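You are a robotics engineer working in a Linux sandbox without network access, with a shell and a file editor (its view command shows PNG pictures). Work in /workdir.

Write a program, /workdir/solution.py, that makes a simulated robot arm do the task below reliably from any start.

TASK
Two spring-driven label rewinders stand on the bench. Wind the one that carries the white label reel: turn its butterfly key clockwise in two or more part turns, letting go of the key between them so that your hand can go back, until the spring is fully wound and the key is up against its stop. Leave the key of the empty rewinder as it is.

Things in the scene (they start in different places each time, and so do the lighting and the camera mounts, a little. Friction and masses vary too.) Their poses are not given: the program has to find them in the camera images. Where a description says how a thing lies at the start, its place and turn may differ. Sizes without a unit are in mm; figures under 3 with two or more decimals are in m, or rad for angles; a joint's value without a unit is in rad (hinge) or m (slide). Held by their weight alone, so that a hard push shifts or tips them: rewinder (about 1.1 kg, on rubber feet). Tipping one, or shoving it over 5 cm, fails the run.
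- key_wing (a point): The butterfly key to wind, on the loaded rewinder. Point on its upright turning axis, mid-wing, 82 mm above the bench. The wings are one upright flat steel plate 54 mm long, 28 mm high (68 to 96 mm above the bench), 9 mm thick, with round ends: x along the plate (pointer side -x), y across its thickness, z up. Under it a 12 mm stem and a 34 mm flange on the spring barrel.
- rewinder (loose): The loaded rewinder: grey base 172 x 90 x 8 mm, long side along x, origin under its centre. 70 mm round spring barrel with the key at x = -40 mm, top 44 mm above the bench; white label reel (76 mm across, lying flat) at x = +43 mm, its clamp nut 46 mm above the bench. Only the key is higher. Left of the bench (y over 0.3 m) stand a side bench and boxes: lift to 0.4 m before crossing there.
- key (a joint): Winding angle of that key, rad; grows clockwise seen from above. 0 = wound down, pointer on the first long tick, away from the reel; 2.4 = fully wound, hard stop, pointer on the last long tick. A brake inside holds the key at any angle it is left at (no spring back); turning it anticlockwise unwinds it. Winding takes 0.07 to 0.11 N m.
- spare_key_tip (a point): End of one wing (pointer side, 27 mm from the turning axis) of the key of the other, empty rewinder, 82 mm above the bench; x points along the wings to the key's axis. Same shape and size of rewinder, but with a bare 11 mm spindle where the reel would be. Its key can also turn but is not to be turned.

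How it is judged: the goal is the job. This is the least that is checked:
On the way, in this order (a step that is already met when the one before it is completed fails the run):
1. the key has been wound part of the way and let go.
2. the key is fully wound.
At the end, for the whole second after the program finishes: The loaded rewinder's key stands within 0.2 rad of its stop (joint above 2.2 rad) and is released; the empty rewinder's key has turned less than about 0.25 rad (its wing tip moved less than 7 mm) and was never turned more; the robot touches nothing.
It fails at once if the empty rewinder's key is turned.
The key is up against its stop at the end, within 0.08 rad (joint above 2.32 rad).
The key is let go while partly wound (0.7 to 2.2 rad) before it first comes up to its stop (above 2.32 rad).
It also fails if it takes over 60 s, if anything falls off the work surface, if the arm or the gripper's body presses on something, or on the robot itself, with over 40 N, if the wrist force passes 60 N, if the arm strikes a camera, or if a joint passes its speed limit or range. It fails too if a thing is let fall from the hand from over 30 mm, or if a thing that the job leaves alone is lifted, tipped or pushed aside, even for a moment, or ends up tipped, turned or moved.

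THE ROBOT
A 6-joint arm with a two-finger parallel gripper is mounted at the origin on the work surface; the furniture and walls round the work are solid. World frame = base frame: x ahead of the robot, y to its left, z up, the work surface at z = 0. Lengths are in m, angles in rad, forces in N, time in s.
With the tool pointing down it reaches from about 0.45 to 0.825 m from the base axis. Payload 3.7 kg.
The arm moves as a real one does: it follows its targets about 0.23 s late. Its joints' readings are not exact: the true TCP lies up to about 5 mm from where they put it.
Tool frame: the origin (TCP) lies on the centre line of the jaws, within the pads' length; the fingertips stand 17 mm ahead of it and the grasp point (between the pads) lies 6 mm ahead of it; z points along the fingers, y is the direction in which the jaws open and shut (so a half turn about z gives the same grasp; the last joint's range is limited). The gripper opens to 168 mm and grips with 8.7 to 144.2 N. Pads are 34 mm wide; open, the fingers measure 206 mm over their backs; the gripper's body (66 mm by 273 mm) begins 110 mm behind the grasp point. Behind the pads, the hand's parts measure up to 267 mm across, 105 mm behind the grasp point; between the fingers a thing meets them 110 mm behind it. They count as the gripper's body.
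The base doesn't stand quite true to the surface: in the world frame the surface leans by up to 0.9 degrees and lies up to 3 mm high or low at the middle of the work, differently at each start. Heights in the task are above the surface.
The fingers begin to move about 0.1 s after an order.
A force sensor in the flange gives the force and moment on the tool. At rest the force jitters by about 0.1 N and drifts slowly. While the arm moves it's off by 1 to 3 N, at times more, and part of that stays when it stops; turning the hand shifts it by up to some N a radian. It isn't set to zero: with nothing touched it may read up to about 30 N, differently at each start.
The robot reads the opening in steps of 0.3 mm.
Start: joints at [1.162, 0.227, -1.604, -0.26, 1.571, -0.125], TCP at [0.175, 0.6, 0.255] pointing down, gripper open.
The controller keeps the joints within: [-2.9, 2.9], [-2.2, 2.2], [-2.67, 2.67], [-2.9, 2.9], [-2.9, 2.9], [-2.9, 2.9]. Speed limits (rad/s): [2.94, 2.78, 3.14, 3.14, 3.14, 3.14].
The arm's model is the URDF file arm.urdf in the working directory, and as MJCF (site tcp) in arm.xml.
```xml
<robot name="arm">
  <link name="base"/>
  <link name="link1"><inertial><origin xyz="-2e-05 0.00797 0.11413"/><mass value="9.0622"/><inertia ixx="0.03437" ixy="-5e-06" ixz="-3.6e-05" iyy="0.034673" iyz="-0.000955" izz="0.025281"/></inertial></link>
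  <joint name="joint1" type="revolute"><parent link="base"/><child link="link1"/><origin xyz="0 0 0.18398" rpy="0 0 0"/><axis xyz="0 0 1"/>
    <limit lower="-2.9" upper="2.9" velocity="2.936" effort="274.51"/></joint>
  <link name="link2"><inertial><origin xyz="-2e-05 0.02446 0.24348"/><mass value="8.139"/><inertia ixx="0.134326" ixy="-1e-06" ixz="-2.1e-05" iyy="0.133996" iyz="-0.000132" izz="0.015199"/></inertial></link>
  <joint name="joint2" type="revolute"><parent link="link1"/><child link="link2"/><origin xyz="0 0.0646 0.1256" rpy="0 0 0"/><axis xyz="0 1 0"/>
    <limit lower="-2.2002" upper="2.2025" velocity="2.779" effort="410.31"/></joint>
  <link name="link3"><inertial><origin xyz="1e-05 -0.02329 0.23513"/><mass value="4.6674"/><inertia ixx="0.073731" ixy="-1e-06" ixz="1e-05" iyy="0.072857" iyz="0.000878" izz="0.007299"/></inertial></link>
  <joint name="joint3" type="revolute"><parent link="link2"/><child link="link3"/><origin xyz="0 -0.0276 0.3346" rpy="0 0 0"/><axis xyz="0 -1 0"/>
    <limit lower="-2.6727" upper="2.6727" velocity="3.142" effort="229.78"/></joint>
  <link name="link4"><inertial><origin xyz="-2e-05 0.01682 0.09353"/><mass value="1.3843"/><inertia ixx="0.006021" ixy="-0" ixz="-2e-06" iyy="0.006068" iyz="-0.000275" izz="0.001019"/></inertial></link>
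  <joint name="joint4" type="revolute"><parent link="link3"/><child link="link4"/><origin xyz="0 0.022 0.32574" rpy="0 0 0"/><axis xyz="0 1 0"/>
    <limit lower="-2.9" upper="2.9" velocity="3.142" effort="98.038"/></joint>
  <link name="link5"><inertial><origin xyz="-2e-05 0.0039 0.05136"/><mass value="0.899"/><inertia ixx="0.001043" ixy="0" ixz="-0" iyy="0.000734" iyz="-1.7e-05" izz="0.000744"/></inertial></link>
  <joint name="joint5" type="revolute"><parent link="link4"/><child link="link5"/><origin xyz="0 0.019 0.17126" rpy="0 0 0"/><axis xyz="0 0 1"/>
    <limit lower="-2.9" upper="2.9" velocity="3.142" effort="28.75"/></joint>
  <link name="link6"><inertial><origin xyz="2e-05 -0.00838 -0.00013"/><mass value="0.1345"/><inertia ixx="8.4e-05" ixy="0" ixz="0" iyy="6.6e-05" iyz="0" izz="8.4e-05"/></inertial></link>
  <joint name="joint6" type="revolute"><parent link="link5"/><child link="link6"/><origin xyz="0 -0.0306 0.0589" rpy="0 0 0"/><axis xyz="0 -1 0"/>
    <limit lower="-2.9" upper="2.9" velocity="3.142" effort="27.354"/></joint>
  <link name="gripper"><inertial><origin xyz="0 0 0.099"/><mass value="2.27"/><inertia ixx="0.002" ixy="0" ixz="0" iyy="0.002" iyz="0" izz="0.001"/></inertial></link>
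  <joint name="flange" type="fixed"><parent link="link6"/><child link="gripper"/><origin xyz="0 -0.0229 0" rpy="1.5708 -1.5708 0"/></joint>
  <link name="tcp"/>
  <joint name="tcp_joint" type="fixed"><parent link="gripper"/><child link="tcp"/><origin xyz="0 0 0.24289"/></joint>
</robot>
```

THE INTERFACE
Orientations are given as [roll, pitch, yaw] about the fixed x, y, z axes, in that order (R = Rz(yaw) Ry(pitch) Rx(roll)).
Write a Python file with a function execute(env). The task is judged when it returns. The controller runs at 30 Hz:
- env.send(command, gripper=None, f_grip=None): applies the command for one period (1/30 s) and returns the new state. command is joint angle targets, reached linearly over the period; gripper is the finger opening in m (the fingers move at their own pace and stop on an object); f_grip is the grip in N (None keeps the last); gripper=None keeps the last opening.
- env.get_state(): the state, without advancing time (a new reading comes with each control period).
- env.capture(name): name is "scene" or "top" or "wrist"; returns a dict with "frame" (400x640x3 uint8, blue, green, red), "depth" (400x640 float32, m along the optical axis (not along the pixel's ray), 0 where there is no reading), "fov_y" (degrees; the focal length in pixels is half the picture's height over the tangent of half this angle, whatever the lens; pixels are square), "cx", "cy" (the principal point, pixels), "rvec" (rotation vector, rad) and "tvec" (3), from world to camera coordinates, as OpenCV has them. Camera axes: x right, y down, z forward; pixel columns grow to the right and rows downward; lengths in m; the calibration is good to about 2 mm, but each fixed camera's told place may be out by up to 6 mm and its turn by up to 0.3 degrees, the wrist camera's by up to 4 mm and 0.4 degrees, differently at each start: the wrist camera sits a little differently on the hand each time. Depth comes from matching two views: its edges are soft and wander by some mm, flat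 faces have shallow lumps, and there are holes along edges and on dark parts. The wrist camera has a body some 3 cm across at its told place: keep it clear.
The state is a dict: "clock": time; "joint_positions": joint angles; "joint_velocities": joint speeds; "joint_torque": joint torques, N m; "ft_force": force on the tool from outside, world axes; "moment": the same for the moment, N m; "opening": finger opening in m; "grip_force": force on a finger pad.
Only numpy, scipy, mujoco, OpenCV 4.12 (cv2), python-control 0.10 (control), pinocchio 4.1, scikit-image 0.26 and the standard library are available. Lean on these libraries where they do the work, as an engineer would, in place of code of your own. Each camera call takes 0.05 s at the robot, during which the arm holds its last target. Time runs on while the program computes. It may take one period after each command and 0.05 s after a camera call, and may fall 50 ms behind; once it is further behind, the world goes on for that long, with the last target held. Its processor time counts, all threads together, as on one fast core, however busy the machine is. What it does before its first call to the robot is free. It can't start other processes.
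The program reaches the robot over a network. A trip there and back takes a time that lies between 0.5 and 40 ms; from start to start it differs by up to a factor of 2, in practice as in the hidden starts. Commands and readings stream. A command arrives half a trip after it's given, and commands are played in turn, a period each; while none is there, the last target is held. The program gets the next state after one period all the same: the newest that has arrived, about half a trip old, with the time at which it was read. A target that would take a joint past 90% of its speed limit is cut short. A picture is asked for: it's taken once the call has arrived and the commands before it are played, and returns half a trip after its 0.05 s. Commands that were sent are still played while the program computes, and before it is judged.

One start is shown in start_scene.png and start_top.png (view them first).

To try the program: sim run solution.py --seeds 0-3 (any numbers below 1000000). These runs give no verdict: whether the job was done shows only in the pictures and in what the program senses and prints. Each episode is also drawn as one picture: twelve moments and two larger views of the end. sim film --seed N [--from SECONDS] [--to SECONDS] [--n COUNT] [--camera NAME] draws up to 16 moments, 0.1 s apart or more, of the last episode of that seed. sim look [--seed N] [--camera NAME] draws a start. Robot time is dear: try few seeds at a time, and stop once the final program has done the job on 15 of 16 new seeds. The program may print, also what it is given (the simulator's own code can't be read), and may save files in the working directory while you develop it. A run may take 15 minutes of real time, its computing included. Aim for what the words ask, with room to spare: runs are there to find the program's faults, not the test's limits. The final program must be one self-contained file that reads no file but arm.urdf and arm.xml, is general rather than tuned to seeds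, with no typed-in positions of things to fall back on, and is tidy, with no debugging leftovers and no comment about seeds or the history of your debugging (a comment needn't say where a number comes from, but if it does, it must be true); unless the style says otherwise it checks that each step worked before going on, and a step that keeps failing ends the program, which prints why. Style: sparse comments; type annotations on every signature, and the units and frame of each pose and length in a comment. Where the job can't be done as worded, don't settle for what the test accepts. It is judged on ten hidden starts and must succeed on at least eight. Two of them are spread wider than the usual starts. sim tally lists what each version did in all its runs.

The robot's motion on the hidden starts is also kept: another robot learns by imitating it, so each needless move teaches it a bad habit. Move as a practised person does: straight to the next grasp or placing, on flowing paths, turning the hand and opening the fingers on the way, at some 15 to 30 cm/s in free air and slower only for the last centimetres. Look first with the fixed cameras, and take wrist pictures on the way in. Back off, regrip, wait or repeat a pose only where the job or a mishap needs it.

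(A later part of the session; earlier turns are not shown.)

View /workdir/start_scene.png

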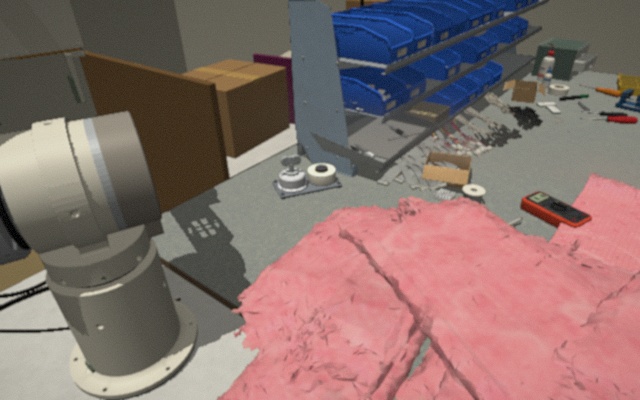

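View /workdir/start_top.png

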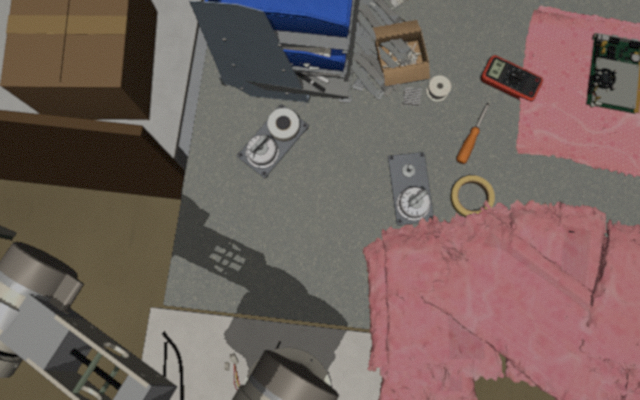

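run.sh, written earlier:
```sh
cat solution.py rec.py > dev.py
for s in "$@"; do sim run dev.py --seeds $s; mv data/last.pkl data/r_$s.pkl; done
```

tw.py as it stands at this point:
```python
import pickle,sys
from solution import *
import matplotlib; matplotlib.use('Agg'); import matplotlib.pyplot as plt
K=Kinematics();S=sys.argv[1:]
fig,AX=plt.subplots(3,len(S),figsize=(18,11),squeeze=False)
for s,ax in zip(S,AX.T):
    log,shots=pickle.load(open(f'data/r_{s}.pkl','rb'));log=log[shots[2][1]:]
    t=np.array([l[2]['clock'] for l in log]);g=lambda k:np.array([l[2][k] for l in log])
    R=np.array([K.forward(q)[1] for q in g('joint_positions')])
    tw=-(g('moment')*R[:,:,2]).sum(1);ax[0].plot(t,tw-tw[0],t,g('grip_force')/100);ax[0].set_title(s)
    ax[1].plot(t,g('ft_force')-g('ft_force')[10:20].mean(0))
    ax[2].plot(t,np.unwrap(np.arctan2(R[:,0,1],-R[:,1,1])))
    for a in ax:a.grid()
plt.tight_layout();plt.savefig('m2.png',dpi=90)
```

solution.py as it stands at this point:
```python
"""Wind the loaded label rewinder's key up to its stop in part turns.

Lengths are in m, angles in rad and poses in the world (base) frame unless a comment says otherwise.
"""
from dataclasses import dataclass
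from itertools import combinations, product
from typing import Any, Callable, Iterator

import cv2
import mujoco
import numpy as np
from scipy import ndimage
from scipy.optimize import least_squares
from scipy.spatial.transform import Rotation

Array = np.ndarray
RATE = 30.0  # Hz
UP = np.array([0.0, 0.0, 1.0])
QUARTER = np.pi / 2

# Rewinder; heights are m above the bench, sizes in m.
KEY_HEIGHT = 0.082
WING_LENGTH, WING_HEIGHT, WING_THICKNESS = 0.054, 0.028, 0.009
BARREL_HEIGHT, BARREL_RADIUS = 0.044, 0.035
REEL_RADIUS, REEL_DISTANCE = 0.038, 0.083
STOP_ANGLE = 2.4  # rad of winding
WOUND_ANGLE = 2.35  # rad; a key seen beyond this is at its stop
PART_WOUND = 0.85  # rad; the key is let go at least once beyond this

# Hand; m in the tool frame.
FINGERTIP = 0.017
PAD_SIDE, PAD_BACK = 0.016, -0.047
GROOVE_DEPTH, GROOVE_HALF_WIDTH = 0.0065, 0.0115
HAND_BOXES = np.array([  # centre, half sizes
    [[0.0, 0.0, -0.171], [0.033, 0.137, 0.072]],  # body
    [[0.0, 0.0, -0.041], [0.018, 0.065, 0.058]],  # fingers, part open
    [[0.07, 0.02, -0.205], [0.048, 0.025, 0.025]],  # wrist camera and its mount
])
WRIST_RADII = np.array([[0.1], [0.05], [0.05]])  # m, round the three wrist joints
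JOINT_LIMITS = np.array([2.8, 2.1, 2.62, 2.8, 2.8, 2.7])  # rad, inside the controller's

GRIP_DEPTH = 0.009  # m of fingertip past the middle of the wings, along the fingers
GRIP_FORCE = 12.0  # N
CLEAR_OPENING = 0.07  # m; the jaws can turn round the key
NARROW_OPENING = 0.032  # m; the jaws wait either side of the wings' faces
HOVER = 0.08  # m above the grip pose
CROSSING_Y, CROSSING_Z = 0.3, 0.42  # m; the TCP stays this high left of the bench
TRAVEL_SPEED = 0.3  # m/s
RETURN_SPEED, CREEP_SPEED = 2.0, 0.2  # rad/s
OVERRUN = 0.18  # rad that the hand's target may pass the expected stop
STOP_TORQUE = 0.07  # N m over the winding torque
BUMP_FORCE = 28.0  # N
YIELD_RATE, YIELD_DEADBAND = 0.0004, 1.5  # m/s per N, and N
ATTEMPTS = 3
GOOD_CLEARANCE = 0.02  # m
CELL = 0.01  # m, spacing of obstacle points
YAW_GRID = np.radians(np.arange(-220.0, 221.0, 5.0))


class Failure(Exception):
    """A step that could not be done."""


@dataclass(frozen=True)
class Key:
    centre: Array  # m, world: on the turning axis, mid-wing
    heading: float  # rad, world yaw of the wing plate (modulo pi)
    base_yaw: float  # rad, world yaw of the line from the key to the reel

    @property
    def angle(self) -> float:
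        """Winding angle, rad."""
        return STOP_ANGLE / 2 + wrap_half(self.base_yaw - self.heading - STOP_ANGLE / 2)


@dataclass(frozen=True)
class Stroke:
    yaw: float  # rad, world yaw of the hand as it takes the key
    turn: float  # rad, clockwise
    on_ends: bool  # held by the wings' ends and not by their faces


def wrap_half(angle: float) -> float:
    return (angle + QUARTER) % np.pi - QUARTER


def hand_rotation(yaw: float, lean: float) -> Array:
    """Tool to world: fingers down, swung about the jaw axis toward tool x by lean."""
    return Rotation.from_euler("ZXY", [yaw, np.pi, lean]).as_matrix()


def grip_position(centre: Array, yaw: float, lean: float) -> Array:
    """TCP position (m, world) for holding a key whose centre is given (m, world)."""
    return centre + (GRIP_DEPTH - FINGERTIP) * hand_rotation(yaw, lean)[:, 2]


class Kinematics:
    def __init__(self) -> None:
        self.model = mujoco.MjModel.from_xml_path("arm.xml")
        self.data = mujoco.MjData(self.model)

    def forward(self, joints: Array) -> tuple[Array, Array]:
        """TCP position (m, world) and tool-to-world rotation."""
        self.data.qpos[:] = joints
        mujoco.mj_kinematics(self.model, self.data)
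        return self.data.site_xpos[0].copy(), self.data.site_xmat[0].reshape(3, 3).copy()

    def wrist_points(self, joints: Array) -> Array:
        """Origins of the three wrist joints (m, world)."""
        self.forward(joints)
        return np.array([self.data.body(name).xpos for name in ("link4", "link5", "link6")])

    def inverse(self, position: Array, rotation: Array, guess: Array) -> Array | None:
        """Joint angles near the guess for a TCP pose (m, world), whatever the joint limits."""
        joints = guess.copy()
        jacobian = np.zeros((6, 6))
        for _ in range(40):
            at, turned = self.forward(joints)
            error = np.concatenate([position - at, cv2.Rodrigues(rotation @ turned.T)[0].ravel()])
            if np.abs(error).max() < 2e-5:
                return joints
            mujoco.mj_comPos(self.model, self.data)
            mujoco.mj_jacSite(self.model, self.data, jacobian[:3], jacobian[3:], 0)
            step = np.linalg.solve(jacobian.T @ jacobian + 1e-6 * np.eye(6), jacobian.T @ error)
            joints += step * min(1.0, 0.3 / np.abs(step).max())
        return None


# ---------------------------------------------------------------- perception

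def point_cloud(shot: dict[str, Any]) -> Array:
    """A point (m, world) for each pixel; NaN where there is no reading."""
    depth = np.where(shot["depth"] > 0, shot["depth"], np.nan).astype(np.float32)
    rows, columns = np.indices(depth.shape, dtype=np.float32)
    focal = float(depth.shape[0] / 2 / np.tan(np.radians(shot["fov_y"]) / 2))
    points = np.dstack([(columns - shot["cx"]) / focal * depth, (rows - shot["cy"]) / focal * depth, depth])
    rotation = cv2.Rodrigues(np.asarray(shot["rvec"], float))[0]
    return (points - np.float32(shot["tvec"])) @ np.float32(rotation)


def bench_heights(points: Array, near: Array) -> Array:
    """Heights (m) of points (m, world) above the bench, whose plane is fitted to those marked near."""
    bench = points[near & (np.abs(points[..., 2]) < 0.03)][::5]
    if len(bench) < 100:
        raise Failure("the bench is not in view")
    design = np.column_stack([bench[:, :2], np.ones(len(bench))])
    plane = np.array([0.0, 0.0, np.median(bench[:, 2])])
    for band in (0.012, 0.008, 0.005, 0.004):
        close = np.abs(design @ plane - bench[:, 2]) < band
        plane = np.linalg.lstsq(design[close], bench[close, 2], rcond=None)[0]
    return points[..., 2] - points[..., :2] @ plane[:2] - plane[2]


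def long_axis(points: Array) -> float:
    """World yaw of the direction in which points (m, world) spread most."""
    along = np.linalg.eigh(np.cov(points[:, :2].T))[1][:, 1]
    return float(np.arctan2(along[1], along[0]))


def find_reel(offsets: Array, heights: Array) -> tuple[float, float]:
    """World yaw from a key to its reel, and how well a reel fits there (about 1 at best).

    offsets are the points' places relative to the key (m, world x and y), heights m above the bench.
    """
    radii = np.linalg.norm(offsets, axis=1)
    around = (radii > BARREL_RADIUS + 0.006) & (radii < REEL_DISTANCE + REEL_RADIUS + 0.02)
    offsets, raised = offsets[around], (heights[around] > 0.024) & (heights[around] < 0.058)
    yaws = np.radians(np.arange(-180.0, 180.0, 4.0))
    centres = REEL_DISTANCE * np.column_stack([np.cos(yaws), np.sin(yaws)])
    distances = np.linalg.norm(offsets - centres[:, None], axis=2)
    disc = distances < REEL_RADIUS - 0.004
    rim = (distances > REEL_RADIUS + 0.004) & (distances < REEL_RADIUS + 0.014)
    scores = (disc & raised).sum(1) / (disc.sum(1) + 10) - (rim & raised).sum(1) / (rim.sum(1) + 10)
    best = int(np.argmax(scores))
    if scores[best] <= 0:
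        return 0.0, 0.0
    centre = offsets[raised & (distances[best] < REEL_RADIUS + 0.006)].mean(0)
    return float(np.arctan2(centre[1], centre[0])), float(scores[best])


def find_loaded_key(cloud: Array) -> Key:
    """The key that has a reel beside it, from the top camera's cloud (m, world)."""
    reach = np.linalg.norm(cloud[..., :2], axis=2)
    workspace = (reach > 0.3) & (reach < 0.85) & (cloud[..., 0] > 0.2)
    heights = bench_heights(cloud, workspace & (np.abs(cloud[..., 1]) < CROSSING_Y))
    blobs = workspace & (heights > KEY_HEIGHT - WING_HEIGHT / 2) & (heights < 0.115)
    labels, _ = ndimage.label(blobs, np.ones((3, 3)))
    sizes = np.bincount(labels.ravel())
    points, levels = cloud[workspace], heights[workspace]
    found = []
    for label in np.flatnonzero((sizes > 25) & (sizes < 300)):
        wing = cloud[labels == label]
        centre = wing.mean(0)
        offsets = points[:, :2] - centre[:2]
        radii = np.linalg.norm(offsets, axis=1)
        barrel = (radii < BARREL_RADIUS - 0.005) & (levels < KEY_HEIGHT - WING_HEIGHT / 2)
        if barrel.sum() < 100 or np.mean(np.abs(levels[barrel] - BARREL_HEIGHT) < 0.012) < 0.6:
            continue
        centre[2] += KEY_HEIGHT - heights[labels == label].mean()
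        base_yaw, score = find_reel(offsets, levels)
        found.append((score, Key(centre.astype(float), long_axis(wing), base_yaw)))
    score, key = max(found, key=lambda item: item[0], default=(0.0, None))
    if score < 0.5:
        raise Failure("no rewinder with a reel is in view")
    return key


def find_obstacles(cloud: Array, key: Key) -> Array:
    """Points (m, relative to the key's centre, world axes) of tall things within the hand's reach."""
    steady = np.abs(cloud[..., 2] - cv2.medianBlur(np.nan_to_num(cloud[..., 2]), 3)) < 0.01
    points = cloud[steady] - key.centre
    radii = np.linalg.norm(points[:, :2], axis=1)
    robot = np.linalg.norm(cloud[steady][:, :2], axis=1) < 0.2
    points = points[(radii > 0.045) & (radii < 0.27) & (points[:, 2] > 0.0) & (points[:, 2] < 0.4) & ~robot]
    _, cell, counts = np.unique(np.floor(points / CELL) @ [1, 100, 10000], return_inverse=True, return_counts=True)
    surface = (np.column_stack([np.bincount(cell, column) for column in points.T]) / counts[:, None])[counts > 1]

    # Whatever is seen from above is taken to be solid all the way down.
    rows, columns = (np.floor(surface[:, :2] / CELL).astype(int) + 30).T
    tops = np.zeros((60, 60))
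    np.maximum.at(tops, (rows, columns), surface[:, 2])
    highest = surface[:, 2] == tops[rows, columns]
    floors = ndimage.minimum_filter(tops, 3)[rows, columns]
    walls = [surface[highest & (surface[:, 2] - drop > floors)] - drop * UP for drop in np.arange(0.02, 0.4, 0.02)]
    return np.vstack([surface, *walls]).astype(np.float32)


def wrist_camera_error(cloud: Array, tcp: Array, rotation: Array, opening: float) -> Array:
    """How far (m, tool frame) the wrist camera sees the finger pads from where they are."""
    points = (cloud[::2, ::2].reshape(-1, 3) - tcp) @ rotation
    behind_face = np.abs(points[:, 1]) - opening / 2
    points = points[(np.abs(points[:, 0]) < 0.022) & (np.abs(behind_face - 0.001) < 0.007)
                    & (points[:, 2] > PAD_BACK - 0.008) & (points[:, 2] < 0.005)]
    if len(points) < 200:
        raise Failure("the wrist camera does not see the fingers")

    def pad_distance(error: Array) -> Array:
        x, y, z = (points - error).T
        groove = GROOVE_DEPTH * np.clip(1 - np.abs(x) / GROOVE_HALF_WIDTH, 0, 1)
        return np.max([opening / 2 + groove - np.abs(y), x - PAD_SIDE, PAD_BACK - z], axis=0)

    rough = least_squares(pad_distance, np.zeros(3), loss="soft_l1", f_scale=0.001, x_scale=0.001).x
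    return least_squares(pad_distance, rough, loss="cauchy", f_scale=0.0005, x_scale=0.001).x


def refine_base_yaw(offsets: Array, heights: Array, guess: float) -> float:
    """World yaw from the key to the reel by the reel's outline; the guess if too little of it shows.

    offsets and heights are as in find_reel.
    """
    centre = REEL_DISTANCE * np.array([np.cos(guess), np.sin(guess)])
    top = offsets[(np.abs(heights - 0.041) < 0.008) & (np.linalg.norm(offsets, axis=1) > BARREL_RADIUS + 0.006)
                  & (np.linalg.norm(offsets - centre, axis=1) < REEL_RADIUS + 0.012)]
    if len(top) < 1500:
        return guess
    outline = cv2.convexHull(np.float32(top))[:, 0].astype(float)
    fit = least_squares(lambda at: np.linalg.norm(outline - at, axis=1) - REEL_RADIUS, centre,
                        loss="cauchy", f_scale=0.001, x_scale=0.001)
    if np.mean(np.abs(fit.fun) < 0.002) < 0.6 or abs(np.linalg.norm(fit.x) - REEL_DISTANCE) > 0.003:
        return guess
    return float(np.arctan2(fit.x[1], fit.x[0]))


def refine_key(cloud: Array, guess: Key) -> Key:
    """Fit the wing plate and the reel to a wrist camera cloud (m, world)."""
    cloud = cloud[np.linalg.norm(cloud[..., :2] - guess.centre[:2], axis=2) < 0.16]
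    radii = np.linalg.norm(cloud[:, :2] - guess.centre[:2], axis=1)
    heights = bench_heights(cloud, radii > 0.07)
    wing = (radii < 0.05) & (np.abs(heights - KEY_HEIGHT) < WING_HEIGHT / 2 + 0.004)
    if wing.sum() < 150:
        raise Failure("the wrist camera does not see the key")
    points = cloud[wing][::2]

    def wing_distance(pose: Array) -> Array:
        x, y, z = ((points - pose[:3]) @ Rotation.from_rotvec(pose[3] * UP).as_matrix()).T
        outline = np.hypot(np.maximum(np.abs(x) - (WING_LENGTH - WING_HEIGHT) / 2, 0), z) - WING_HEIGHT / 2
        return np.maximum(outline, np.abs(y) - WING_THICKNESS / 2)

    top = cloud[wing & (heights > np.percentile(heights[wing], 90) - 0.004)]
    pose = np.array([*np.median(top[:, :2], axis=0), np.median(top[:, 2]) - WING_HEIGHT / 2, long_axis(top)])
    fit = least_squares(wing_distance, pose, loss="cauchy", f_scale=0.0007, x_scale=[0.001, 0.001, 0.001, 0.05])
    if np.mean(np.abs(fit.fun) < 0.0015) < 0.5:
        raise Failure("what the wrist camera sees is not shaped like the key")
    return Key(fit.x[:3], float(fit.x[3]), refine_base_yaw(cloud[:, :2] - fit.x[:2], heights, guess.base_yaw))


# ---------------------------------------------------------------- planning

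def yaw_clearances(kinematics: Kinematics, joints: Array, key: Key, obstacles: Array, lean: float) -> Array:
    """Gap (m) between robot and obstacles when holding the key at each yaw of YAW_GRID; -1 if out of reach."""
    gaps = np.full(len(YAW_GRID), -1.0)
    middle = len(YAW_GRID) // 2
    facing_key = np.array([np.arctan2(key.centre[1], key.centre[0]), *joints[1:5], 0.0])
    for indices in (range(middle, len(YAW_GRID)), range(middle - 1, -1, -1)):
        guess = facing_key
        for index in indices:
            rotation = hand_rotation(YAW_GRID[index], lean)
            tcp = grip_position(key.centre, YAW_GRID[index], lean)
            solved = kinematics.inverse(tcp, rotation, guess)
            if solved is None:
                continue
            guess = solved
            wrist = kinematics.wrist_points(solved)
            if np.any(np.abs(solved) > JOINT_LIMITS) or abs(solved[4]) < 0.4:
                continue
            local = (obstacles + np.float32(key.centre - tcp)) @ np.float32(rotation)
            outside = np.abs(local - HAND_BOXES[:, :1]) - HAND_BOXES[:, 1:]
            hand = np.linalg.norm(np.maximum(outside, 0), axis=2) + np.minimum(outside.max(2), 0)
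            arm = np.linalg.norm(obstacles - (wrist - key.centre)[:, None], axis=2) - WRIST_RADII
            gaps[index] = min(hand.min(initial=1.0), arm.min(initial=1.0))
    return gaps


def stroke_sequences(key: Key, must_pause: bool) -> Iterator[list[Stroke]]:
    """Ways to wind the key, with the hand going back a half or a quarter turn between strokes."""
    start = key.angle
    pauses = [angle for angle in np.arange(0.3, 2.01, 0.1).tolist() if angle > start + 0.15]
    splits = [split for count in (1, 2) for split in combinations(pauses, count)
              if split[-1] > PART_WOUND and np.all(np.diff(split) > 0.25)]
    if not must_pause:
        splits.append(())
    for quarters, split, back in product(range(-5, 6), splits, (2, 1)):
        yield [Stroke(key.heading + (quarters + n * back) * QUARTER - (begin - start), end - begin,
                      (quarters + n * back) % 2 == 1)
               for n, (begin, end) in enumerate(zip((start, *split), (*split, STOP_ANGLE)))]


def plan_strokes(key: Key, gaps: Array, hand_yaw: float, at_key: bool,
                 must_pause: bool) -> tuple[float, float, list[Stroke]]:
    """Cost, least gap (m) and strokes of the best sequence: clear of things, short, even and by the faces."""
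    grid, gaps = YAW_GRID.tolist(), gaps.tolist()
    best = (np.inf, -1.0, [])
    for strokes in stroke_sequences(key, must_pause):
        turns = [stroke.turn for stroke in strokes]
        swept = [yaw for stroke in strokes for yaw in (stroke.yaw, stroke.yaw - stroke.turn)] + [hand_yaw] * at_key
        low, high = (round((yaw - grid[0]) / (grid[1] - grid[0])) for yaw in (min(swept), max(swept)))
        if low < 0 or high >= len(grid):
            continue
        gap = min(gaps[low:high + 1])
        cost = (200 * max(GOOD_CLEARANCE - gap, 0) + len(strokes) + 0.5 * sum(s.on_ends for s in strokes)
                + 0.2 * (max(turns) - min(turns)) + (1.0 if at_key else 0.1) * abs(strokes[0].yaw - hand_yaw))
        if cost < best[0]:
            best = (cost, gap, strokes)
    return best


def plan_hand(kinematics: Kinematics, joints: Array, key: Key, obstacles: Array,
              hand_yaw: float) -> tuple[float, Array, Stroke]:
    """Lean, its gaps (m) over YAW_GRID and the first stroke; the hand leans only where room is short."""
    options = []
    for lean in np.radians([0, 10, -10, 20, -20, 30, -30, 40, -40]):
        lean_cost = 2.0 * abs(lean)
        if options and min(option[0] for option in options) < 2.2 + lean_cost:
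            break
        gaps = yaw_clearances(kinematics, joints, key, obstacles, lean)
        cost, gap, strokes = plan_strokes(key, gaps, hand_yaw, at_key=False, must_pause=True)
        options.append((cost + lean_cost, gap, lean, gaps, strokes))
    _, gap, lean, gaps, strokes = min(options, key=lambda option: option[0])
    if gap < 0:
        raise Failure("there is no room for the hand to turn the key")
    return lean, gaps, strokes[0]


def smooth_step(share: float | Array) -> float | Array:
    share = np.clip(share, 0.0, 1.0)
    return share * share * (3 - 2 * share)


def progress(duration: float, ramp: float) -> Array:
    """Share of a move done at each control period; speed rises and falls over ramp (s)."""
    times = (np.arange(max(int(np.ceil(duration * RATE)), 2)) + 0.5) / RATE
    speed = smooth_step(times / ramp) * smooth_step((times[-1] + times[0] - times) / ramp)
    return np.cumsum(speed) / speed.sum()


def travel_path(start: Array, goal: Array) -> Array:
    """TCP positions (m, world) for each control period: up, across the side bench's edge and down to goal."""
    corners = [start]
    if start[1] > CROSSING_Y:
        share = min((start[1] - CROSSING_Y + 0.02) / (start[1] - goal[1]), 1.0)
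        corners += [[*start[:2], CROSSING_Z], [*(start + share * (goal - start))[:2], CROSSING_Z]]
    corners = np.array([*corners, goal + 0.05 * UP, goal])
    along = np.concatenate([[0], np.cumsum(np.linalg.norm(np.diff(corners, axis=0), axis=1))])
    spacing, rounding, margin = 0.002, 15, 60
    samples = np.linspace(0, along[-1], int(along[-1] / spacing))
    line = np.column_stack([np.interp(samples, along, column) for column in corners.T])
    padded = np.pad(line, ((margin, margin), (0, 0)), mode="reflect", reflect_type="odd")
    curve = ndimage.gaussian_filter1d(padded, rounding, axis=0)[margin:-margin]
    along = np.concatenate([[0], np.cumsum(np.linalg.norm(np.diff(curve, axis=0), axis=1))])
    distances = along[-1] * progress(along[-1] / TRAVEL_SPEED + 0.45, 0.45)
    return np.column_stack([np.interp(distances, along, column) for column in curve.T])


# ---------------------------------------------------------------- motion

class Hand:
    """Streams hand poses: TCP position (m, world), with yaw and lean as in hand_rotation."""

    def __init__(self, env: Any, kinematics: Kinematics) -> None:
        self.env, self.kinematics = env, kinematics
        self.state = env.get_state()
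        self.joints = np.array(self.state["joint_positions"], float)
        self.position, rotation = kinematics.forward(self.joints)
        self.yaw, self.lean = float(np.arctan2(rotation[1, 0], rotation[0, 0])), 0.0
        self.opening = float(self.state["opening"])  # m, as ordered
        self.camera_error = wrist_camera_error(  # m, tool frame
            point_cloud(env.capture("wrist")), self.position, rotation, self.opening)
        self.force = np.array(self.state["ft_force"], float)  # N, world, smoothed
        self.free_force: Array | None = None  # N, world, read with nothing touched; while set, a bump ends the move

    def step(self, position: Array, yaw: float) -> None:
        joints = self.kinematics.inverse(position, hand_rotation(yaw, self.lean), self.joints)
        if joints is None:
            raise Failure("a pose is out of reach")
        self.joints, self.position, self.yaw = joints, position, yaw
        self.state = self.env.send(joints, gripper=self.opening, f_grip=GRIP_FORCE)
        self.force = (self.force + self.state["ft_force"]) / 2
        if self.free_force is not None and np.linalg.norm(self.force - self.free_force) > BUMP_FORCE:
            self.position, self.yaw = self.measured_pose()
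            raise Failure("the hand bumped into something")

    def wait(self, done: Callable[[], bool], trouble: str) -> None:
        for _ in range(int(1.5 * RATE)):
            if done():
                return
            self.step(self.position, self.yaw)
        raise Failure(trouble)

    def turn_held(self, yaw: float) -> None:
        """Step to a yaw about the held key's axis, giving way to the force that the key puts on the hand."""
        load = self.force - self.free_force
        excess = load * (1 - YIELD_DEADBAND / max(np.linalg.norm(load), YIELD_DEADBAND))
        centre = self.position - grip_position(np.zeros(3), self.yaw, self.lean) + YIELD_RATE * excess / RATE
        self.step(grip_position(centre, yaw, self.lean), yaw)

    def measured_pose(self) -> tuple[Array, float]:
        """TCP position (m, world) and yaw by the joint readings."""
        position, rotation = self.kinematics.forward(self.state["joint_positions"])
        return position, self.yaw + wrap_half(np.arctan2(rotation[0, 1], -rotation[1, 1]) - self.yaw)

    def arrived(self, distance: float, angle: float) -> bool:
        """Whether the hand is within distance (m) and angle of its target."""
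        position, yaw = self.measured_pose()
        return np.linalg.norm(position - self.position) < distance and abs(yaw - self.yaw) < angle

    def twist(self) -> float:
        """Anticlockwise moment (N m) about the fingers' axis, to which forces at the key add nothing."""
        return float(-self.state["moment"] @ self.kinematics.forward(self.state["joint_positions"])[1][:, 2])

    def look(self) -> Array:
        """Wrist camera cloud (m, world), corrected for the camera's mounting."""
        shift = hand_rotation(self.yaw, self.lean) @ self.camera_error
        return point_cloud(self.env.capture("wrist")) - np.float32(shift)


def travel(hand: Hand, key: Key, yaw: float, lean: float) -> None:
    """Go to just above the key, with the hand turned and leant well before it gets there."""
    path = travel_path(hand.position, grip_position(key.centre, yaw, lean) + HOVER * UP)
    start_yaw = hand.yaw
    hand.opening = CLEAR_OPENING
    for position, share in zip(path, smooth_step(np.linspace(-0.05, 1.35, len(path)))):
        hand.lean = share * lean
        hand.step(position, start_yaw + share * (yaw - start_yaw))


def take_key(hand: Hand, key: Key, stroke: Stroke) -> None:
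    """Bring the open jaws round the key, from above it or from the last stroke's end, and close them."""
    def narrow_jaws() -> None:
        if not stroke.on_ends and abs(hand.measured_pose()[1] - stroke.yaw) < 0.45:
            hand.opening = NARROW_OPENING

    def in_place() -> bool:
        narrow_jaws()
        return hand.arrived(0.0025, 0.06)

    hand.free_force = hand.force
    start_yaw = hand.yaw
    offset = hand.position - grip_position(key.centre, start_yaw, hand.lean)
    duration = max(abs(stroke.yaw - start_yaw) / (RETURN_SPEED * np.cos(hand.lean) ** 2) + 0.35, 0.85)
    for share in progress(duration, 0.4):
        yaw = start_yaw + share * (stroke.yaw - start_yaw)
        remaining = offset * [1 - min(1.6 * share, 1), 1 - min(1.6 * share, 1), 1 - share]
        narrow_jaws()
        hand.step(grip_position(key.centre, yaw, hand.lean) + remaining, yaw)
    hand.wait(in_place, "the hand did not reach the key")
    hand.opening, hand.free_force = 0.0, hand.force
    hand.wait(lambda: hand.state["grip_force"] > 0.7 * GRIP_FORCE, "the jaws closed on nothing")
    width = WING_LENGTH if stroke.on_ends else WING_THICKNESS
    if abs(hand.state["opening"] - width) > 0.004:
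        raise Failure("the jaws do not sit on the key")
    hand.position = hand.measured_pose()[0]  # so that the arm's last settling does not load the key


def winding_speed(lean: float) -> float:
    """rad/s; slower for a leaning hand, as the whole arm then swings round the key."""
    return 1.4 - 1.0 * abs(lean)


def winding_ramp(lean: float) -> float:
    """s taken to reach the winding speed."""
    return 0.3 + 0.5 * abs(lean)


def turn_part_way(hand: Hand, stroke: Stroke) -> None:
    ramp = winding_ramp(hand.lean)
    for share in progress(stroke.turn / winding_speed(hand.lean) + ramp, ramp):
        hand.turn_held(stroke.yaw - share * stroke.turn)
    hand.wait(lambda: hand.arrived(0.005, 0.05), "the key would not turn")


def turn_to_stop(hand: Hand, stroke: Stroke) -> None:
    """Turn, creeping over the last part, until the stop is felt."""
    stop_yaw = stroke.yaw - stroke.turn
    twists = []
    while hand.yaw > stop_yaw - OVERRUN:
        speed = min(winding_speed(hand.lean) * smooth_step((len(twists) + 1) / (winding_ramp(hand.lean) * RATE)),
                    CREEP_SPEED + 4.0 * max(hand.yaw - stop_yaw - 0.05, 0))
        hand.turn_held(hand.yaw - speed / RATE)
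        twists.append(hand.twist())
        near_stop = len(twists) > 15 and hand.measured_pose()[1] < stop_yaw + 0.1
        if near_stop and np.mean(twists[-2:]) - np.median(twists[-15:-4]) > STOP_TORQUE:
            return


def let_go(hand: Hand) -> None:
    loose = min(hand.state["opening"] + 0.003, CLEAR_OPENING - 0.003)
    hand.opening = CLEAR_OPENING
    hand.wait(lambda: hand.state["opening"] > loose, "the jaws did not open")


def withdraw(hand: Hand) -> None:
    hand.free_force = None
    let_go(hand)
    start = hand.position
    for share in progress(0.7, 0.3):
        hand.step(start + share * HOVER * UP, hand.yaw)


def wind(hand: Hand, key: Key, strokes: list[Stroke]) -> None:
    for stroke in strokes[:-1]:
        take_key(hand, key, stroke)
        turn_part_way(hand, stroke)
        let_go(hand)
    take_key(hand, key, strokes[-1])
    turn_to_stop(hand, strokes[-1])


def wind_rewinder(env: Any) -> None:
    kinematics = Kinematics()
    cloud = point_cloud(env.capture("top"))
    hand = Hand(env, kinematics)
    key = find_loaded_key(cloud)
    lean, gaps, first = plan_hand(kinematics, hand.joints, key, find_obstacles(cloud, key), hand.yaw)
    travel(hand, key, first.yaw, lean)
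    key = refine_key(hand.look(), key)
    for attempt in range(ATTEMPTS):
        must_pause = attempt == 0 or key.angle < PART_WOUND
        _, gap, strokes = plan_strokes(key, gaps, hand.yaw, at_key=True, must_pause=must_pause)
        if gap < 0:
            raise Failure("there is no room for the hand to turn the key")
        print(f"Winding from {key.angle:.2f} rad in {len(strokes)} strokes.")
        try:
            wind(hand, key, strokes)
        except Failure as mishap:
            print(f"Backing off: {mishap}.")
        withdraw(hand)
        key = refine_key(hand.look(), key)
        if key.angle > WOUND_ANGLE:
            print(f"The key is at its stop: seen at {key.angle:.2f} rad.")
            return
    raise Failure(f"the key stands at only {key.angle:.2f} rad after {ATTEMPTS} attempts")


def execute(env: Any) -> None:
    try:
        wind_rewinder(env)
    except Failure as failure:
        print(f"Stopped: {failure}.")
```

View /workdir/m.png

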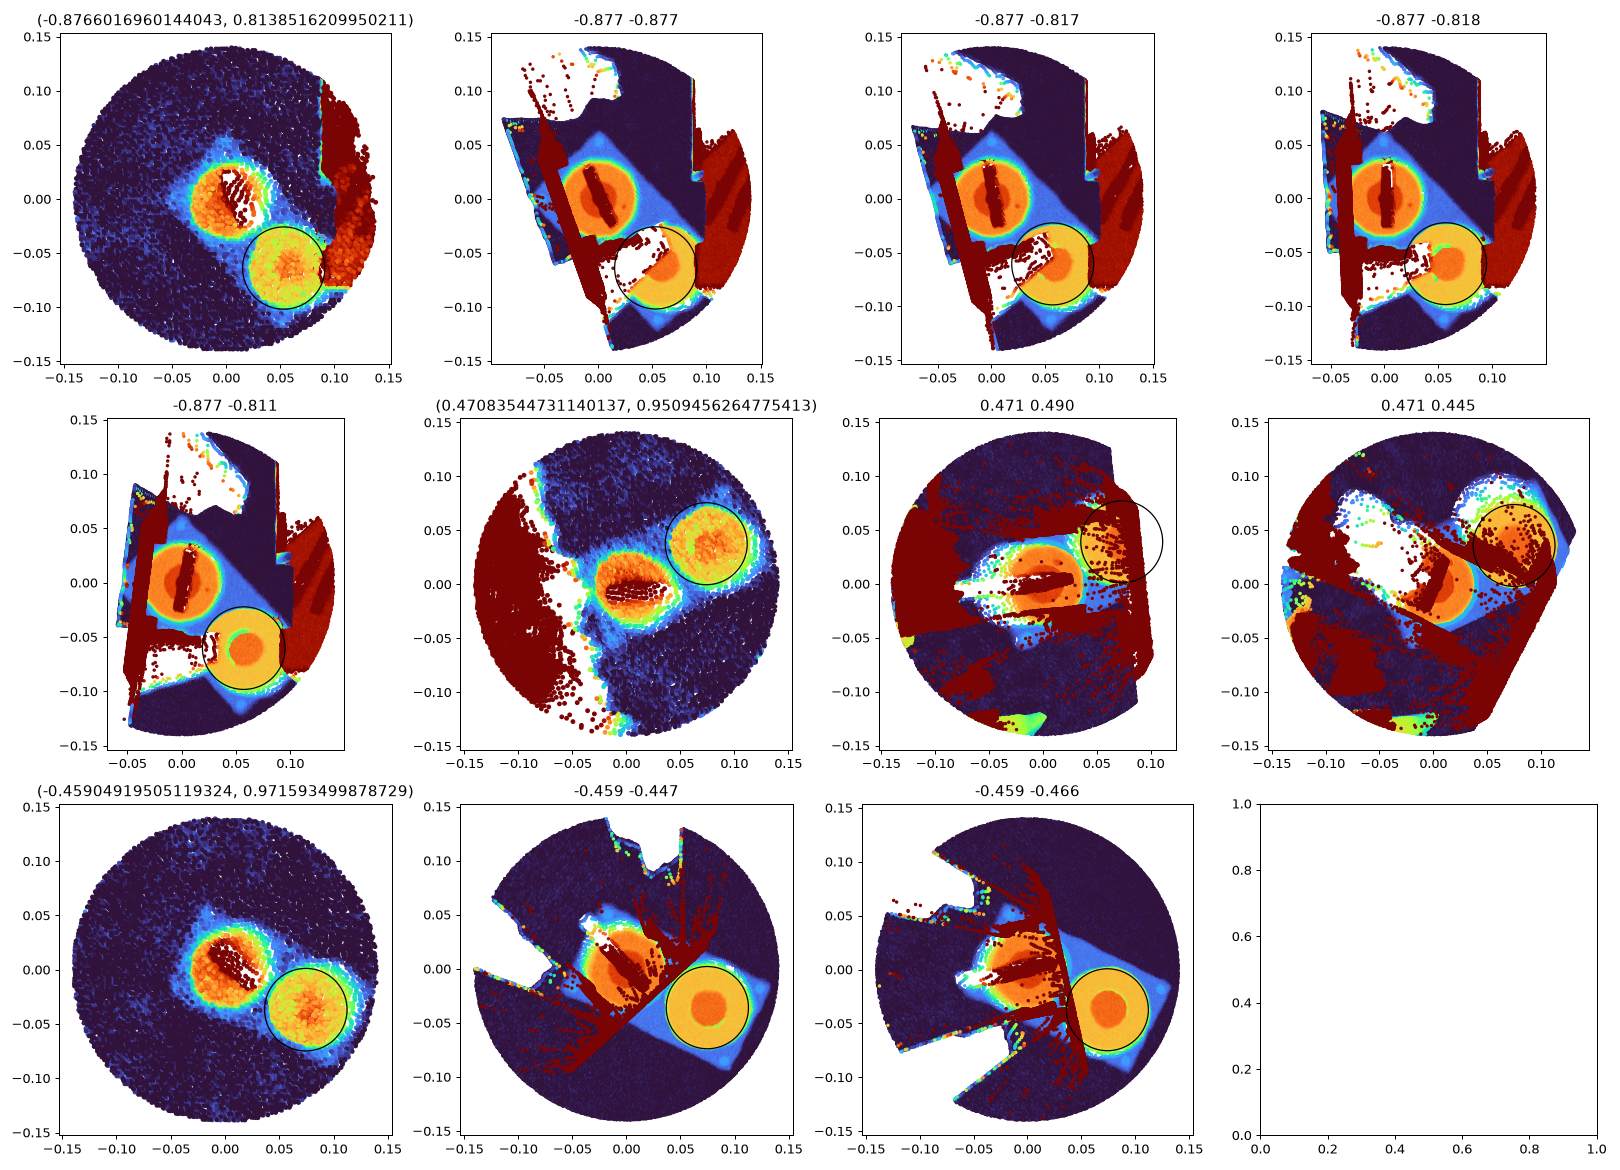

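```bash
cd /workdir; python - <<'E'
s=open('solution.py').read()
def rep(a,b):
    global s
    assert s.count(a)==1,a
    s=s.replace(a,b)
a=s.index("def refine_base_yaw");b=s.index("def refine_key")
s=s[:a]+s[b:]
rep("def find_loaded_key",'''def refine_base_yaw(offsets: Array, heights: Array, guess: float) -> float:
    """World yaw from the key to the reel by the reel's edge; the guess if too little of that shows.

    offsets and heights are as in find_reel.
    """
    yaws = guess + np.linspace(-0.2, 0.2, 81)
    centres = reel_centres(yaws)
    near = np.abs(np.linalg.norm(offsets - reel_centres(np.array([guess])), axis=1) - REEL_RADIUS) < 0.017
    near &= np.linalg.norm(offsets, axis=1) > BARREL_RADIUS + 0.008
    reel = cdist(centres, offsets[near & (heights > 0.031) & (heights < 0.05)]) - REEL_RADIUS
    floor = REEL_RADIUS - cdist(centres, offsets[near & (heights < 0.018)])
    misplaced = np.clip(np.hstack([reel, floor]) / 0.004 + 0.5, 0, 1).sum(1)
    best = int(np.argmin(misplaced))
    if min(misplaced[0], misplaced[-1]) < 1.5 * misplaced[best] + 30:
        return guess
    return float(yaws[best])


def find_loaded_key''')
rep("def find_reel",'''def reel_centres(yaws: Array) -> Array:
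    """The reel's place relative to the key (m, world x and y) for each world yaw of the base."""
    return REEL_DISTANCE * np.column_stack([np.cos(yaws), np.sin(yaws)])


def find_reel''')
rep('''    centres = REEL_DISTANCE * np.column_stack([np.cos(yaws), np.sin(yaws)])
    distances = np.linalg.norm(offsets - centres[:, None], axis=2)
''','''    distances = cdist(reel_centres(yaws), offsets)
''')
rep('''    best = int(np.argmax(scores))
    if scores[best] <= 0:
        return 0.0, 0.0
    centre = offsets[raised & (distances[best] < REEL_RADIUS + 0.006)].mean(0)
    return float(np.arctan2(centre[1], centre[0])), float(scores[best])
''','''    return float(yaws[np.argmax(scores)]), float(scores.max())
''')
rep('''        base_yaw, score = find_reel(offsets, levels)
''','''        base_yaw, score = find_reel(offsets, levels)
        base_yaw = refine_base_yaw(offsets, levels, base_yaw)
''')
rep("from scipy.spatial.transform","from scipy.spatial.distance import cdist\nfrom scipy.spatial.transform")
open('solution.py','w').write(s)
E
cat > an9.py <<'E'
import pickle,sys,time
from solution import *
for s in sys.argv[1:]:
    log,shots=pickle.load(open(f'data/r_{s}.pkl','rb'))
    k=find_loaded_key(point_cloud(shots[0][2]));print(s,'top',round(k.base_yaw,3),round(k.angle,3))
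    for n,i,c,st in shots[2:]:
        t=time.time();r=refine_key(point_cloud(c),k);print('  ',round(r.base_yaw,3),round(r.angle,3),round(time.time()-t,3))
E
OMP_NUM_THREADS=1 python an9.py 21 14 2; bash run.sh 21 14 28; python tw.py 21 14 28
```

View /workdir/m2.png

```text
21 top -0.838 0.391
   -0.828 0.308 0.041
   -0.823 0.579 0.038
   -0.818 0.754 0.036
   -0.818 0.945 0.033
14 top 0.429 0.323
   0.484 0.278 0.036
   0.449 2.4 0.05
2 top -0.424 0.403
   -0.444 0.365 0.034
   -0.464 2.388 0.038
seed 21: ran (15.45 s, 1.04 s of it while the program computed)
  peaks (forces smoothed over 0.04 s; joint_speed as a share of its limit): {'wrist_N': 20.9, 'joint_speed': 0.51}
  printed:
      lean 40 first 0.34
      key [604.   21.6  81. ] base -0.838 (was -0.838) angle 0.311
      gap 0.028 [(0.42, 1.09, True), (0.9, 1.0, False)]
    Winding from 0.31 rad in 2 strokes.
      held 0.0534
      held 0.0107
      stop felt at 0.045, target 0.088 past
      key [602.8  21.6  81.3] base -0.813 (was -0.838) angle 2.379
    The key is at its stop: seen at 2.38 rad.
seed 21 drawn, picture: /workdir/pics/film_15_21.png
1 run
seed 14: ran (14.74 s, 0.63 s of it while the program computed)
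  peaks (forces smoothed over 0.04 s; joint_speed as a share of its limit): {'wrist_N': 8.96, 'joint_speed': 0.45}
  printed:
      lean -30 first 0.11
      key [ 482.2 -284.2   83. ] base 0.484 (was 0.429) angle 0.278
      gap 0.014 [(0.21, 0.82, False), (0.95, 1.3, True)]
    Winding from 0.28 rad in 2 strokes.
      held 0.0088
      held 0.0534
      stop felt at 0.065, target 0.108 past
      key [ 482.3 -283.9   82.7] base 0.469 (was 0.484) angle 2.398
    The key is at its stop: seen at 2.40 rad.
seed 14 drawn, picture: /workdir/pics/film_16_14.png
1 run
seed 28: ran (12.48 s, 0.31 s of it while the program computed)
  peaks (forces smoothed over 0.04 s; joint_speed as a share of its limit): {'wrist_N': 21.01, 'joint_speed': 0.65}
  printed:
      lean 0 first -0.34
      key [384.9 196.8  83.8] base 0.010 (was 0.015) angle 0.388
      gap 0.037 [(-0.38, 1.01, False), (1.75, 1.0, False)]
    Winding from 0.39 rad in 2 strokes.
      held 0.0088
      held 0.0092
      stop felt at 0.050, target 0.093 past
      key [386.2 198.7  83.8] base -0.045 (was 0.010) angle 2.398
    The key is at its stop: seen at 2.40 rad.
seed 28 drawn, picture: /workdir/pics/film_17_28.png
1 run
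```

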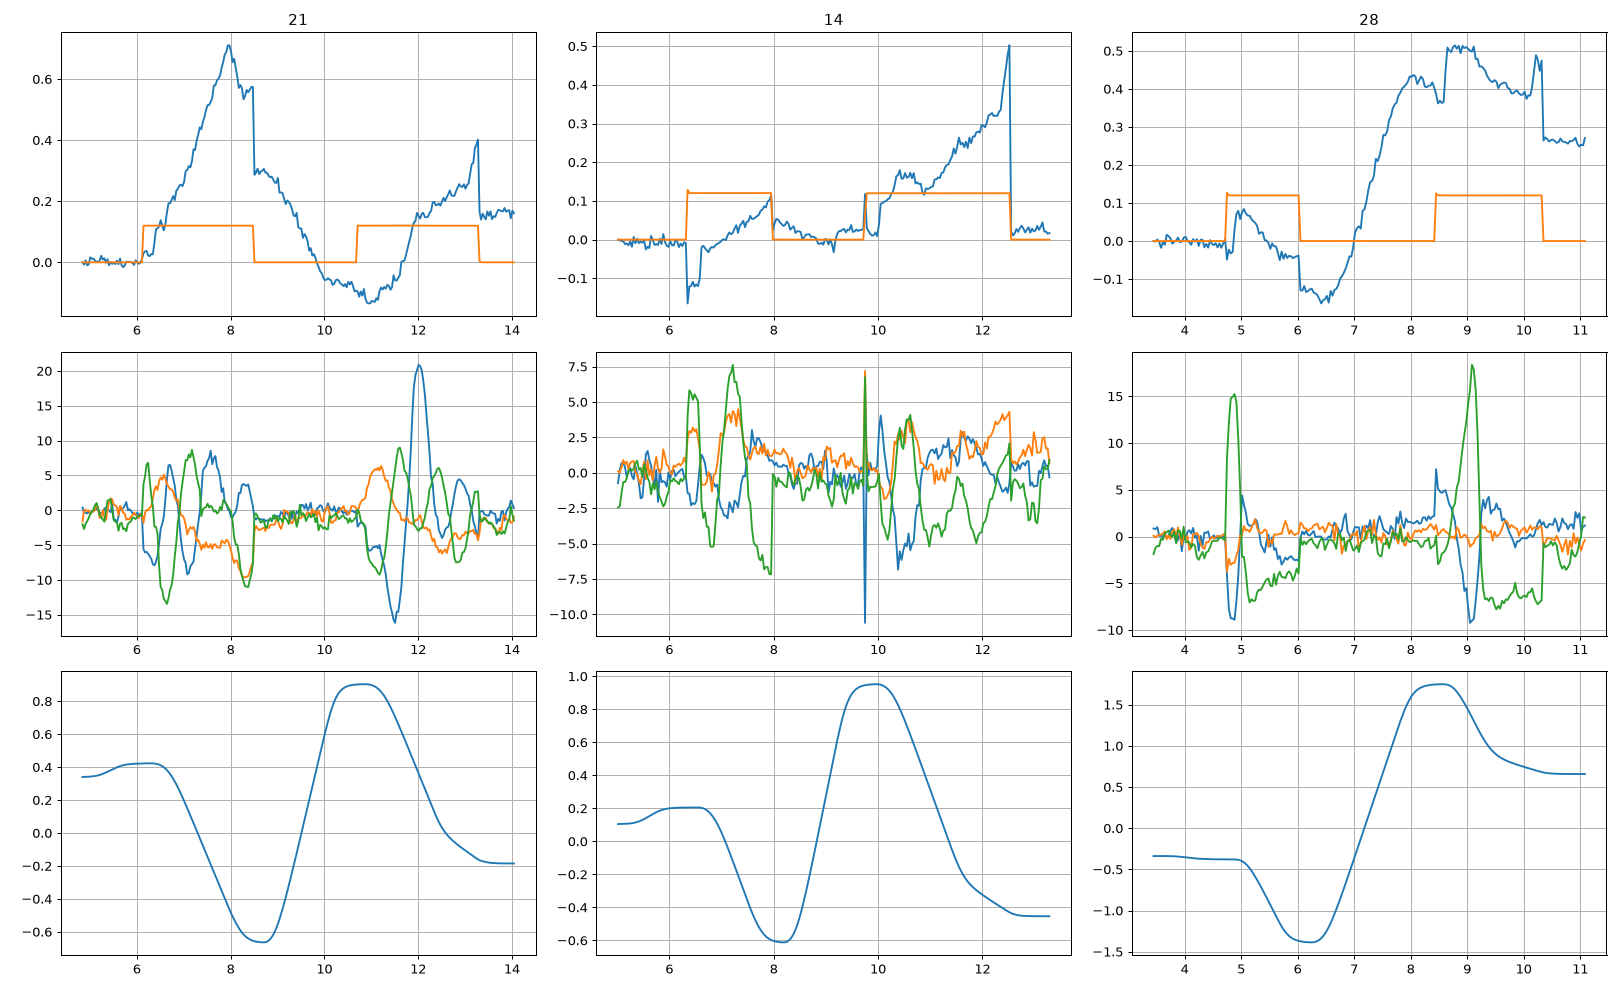

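```bash
cd /workdir; python - <<'E'
s=open('solution.py').read()
def rep(a,b):
    global s
    assert s.count(a)==1,a
    s=s.replace(a,b)
rep("0.0004, 1.5  #","0.00012, 1.5  #")
rep("NARROW_OPENING = 0.032  # m; the jaws wait either side of the wings' faces\n","")
a=s.index("    def narrow_jaws");b=s.index("    hand.free_force = hand.force\n    start_yaw")
s=s[:a]+s[b:]
rep("        narrow_jaws()\n","")
rep('''    hand.wait(in_place, "the hand did not reach the key")
''','''    # The arm settles while the jaws close, and they have further to go to the faces than to the ends.
    tolerances = (0.0012, 0.03) if stroke.on_ends else (0.004, 0.3)
    hand.wait(lambda: hand.arrived(*tolerances), "the hand did not reach the key")
''')
rep("    hand.position = hand.measured_pose()[0]  # so that the arm's last settling does not load the key\n","")
rep("(GRIP_DEPTH - FINGERTIP)","(GRIP_DEPTH * np.cos(lean) - FINGERTIP)")
rep("# m of fingertip past the middle of the wings, along the fingers","# m of fingertip below the middle of the wings, on the key's axis")
rep("200 * max(GOOD_CLEARANCE - gap, 0) + len(strokes)","6 * max(1 - gap / GOOD_CLEARANCE, 0) ** 2 + len(strokes)")
rep("    twists = []\n","    yaws, twists = [], []\n")
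rep('''        twists.append(hand.twist())
        near_stop = len(twists) > 15 and hand.measured_pose()[1] < stop_yaw + 0.1
        if near_stop and np.mean(twists[-2:]) - np.median(twists[-15:-4]) > STOP_TORQUE:
            return
''','''        yaws.append(hand.measured_pose()[1])
        twists.append(hand.twist())
        if len(yaws) > 25 and yaws[-1] < stop_yaw + 0.1:
            drift = np.polyfit(yaws[-18:-5], twists[-18:-5], 1)  # the sensor's zero shifts as the hand turns
            if np.mean(twists[-2:] - np.polyval(drift, yaws[-2:])) > STOP_TORQUE:
                return
''')
open('solution.py','w').write(s)
E
bash run.sh 21 28 3; python tw.py 21 28 3
```

View /workdir/m2.png

```text
seed 21: ran (14.42 s, 0.75 s of it while the program computed)
  peaks (forces smoothed over 0.04 s; joint_speed as a share of its limit): {'wrist_N': 18.53, 'joint_speed': 0.6}
  printed:
      lean 30 first 0.34
      key [604.1  21.8  80.8] base -0.823 (was -0.838) angle 0.329
      gap 0.027 [(0.42, 1.07, True), (0.92, 1.0, False)]
    Winding from 0.33 rad in 2 strokes.
      held 0.0534
      held 0.0095
      stop felt at 0.012, target 0.057 past
      key [603.3  22.1  81. ] base -0.818 (was -0.823) angle 2.374
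    The key is at its stop: seen at 2.37 rad.
seed 21 drawn, picture: /workdir/pics/film_18_21.png
1 run
seed 28: ran (12.55 s, 0.11 s of it while the program computed)
  peaks (forces smoothed over 0.04 s; joint_speed as a share of its limit): {'wrist_N': 15.11, 'joint_speed': 0.65}
  printed:
      lean 0 first -0.34
      key [385.2 197.2  83.8] base 0.005 (was 0.015) angle 0.384
      gap 0.037 [(-0.38, 1.02, False), (1.75, 1.0, False)]
    Winding from 0.38 rad in 2 strokes.
      held 0.0088
      held 0.0092
      stop felt at 0.036, target 0.080 past
      key [386.3 198.8  83.7] base -0.035 (was 0.005) angle 2.424
    The key is at its stop: seen at 2.42 rad.
seed 28 drawn, picture: /workdir/pics/film_19_28.png
1 run
seed 3: ran (16.21 s, 0.57 s of it while the program computed)
  peaks (forces smoothed over 0.04 s; joint_speed as a share of its limit): {'wrist_N': 16.58, 'joint_speed': 0.63}
  printed:
      lean -10 first 0.38
      key [ 472.  -215.3   77.9] base 0.299 (was 0.254) angle 0.043
      gap 0.019 [(0.26, 0.36, False), (1.47, 1.6, True), (1.44, 0.4, False)]
    Winding from 0.04 rad in 3 strokes.
      held 0.0088
      held 0.0534
      held 0.0092
      stop felt at 0.032, target 0.076 past
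      key [ 471.  -214.6   78.2] base 0.279 (was 0.299) angle 2.394
    The key is at its stop: seen at 2.39 rad.
seed 3 drawn, picture: /workdir/pics/film_20_3.png
1 run
```

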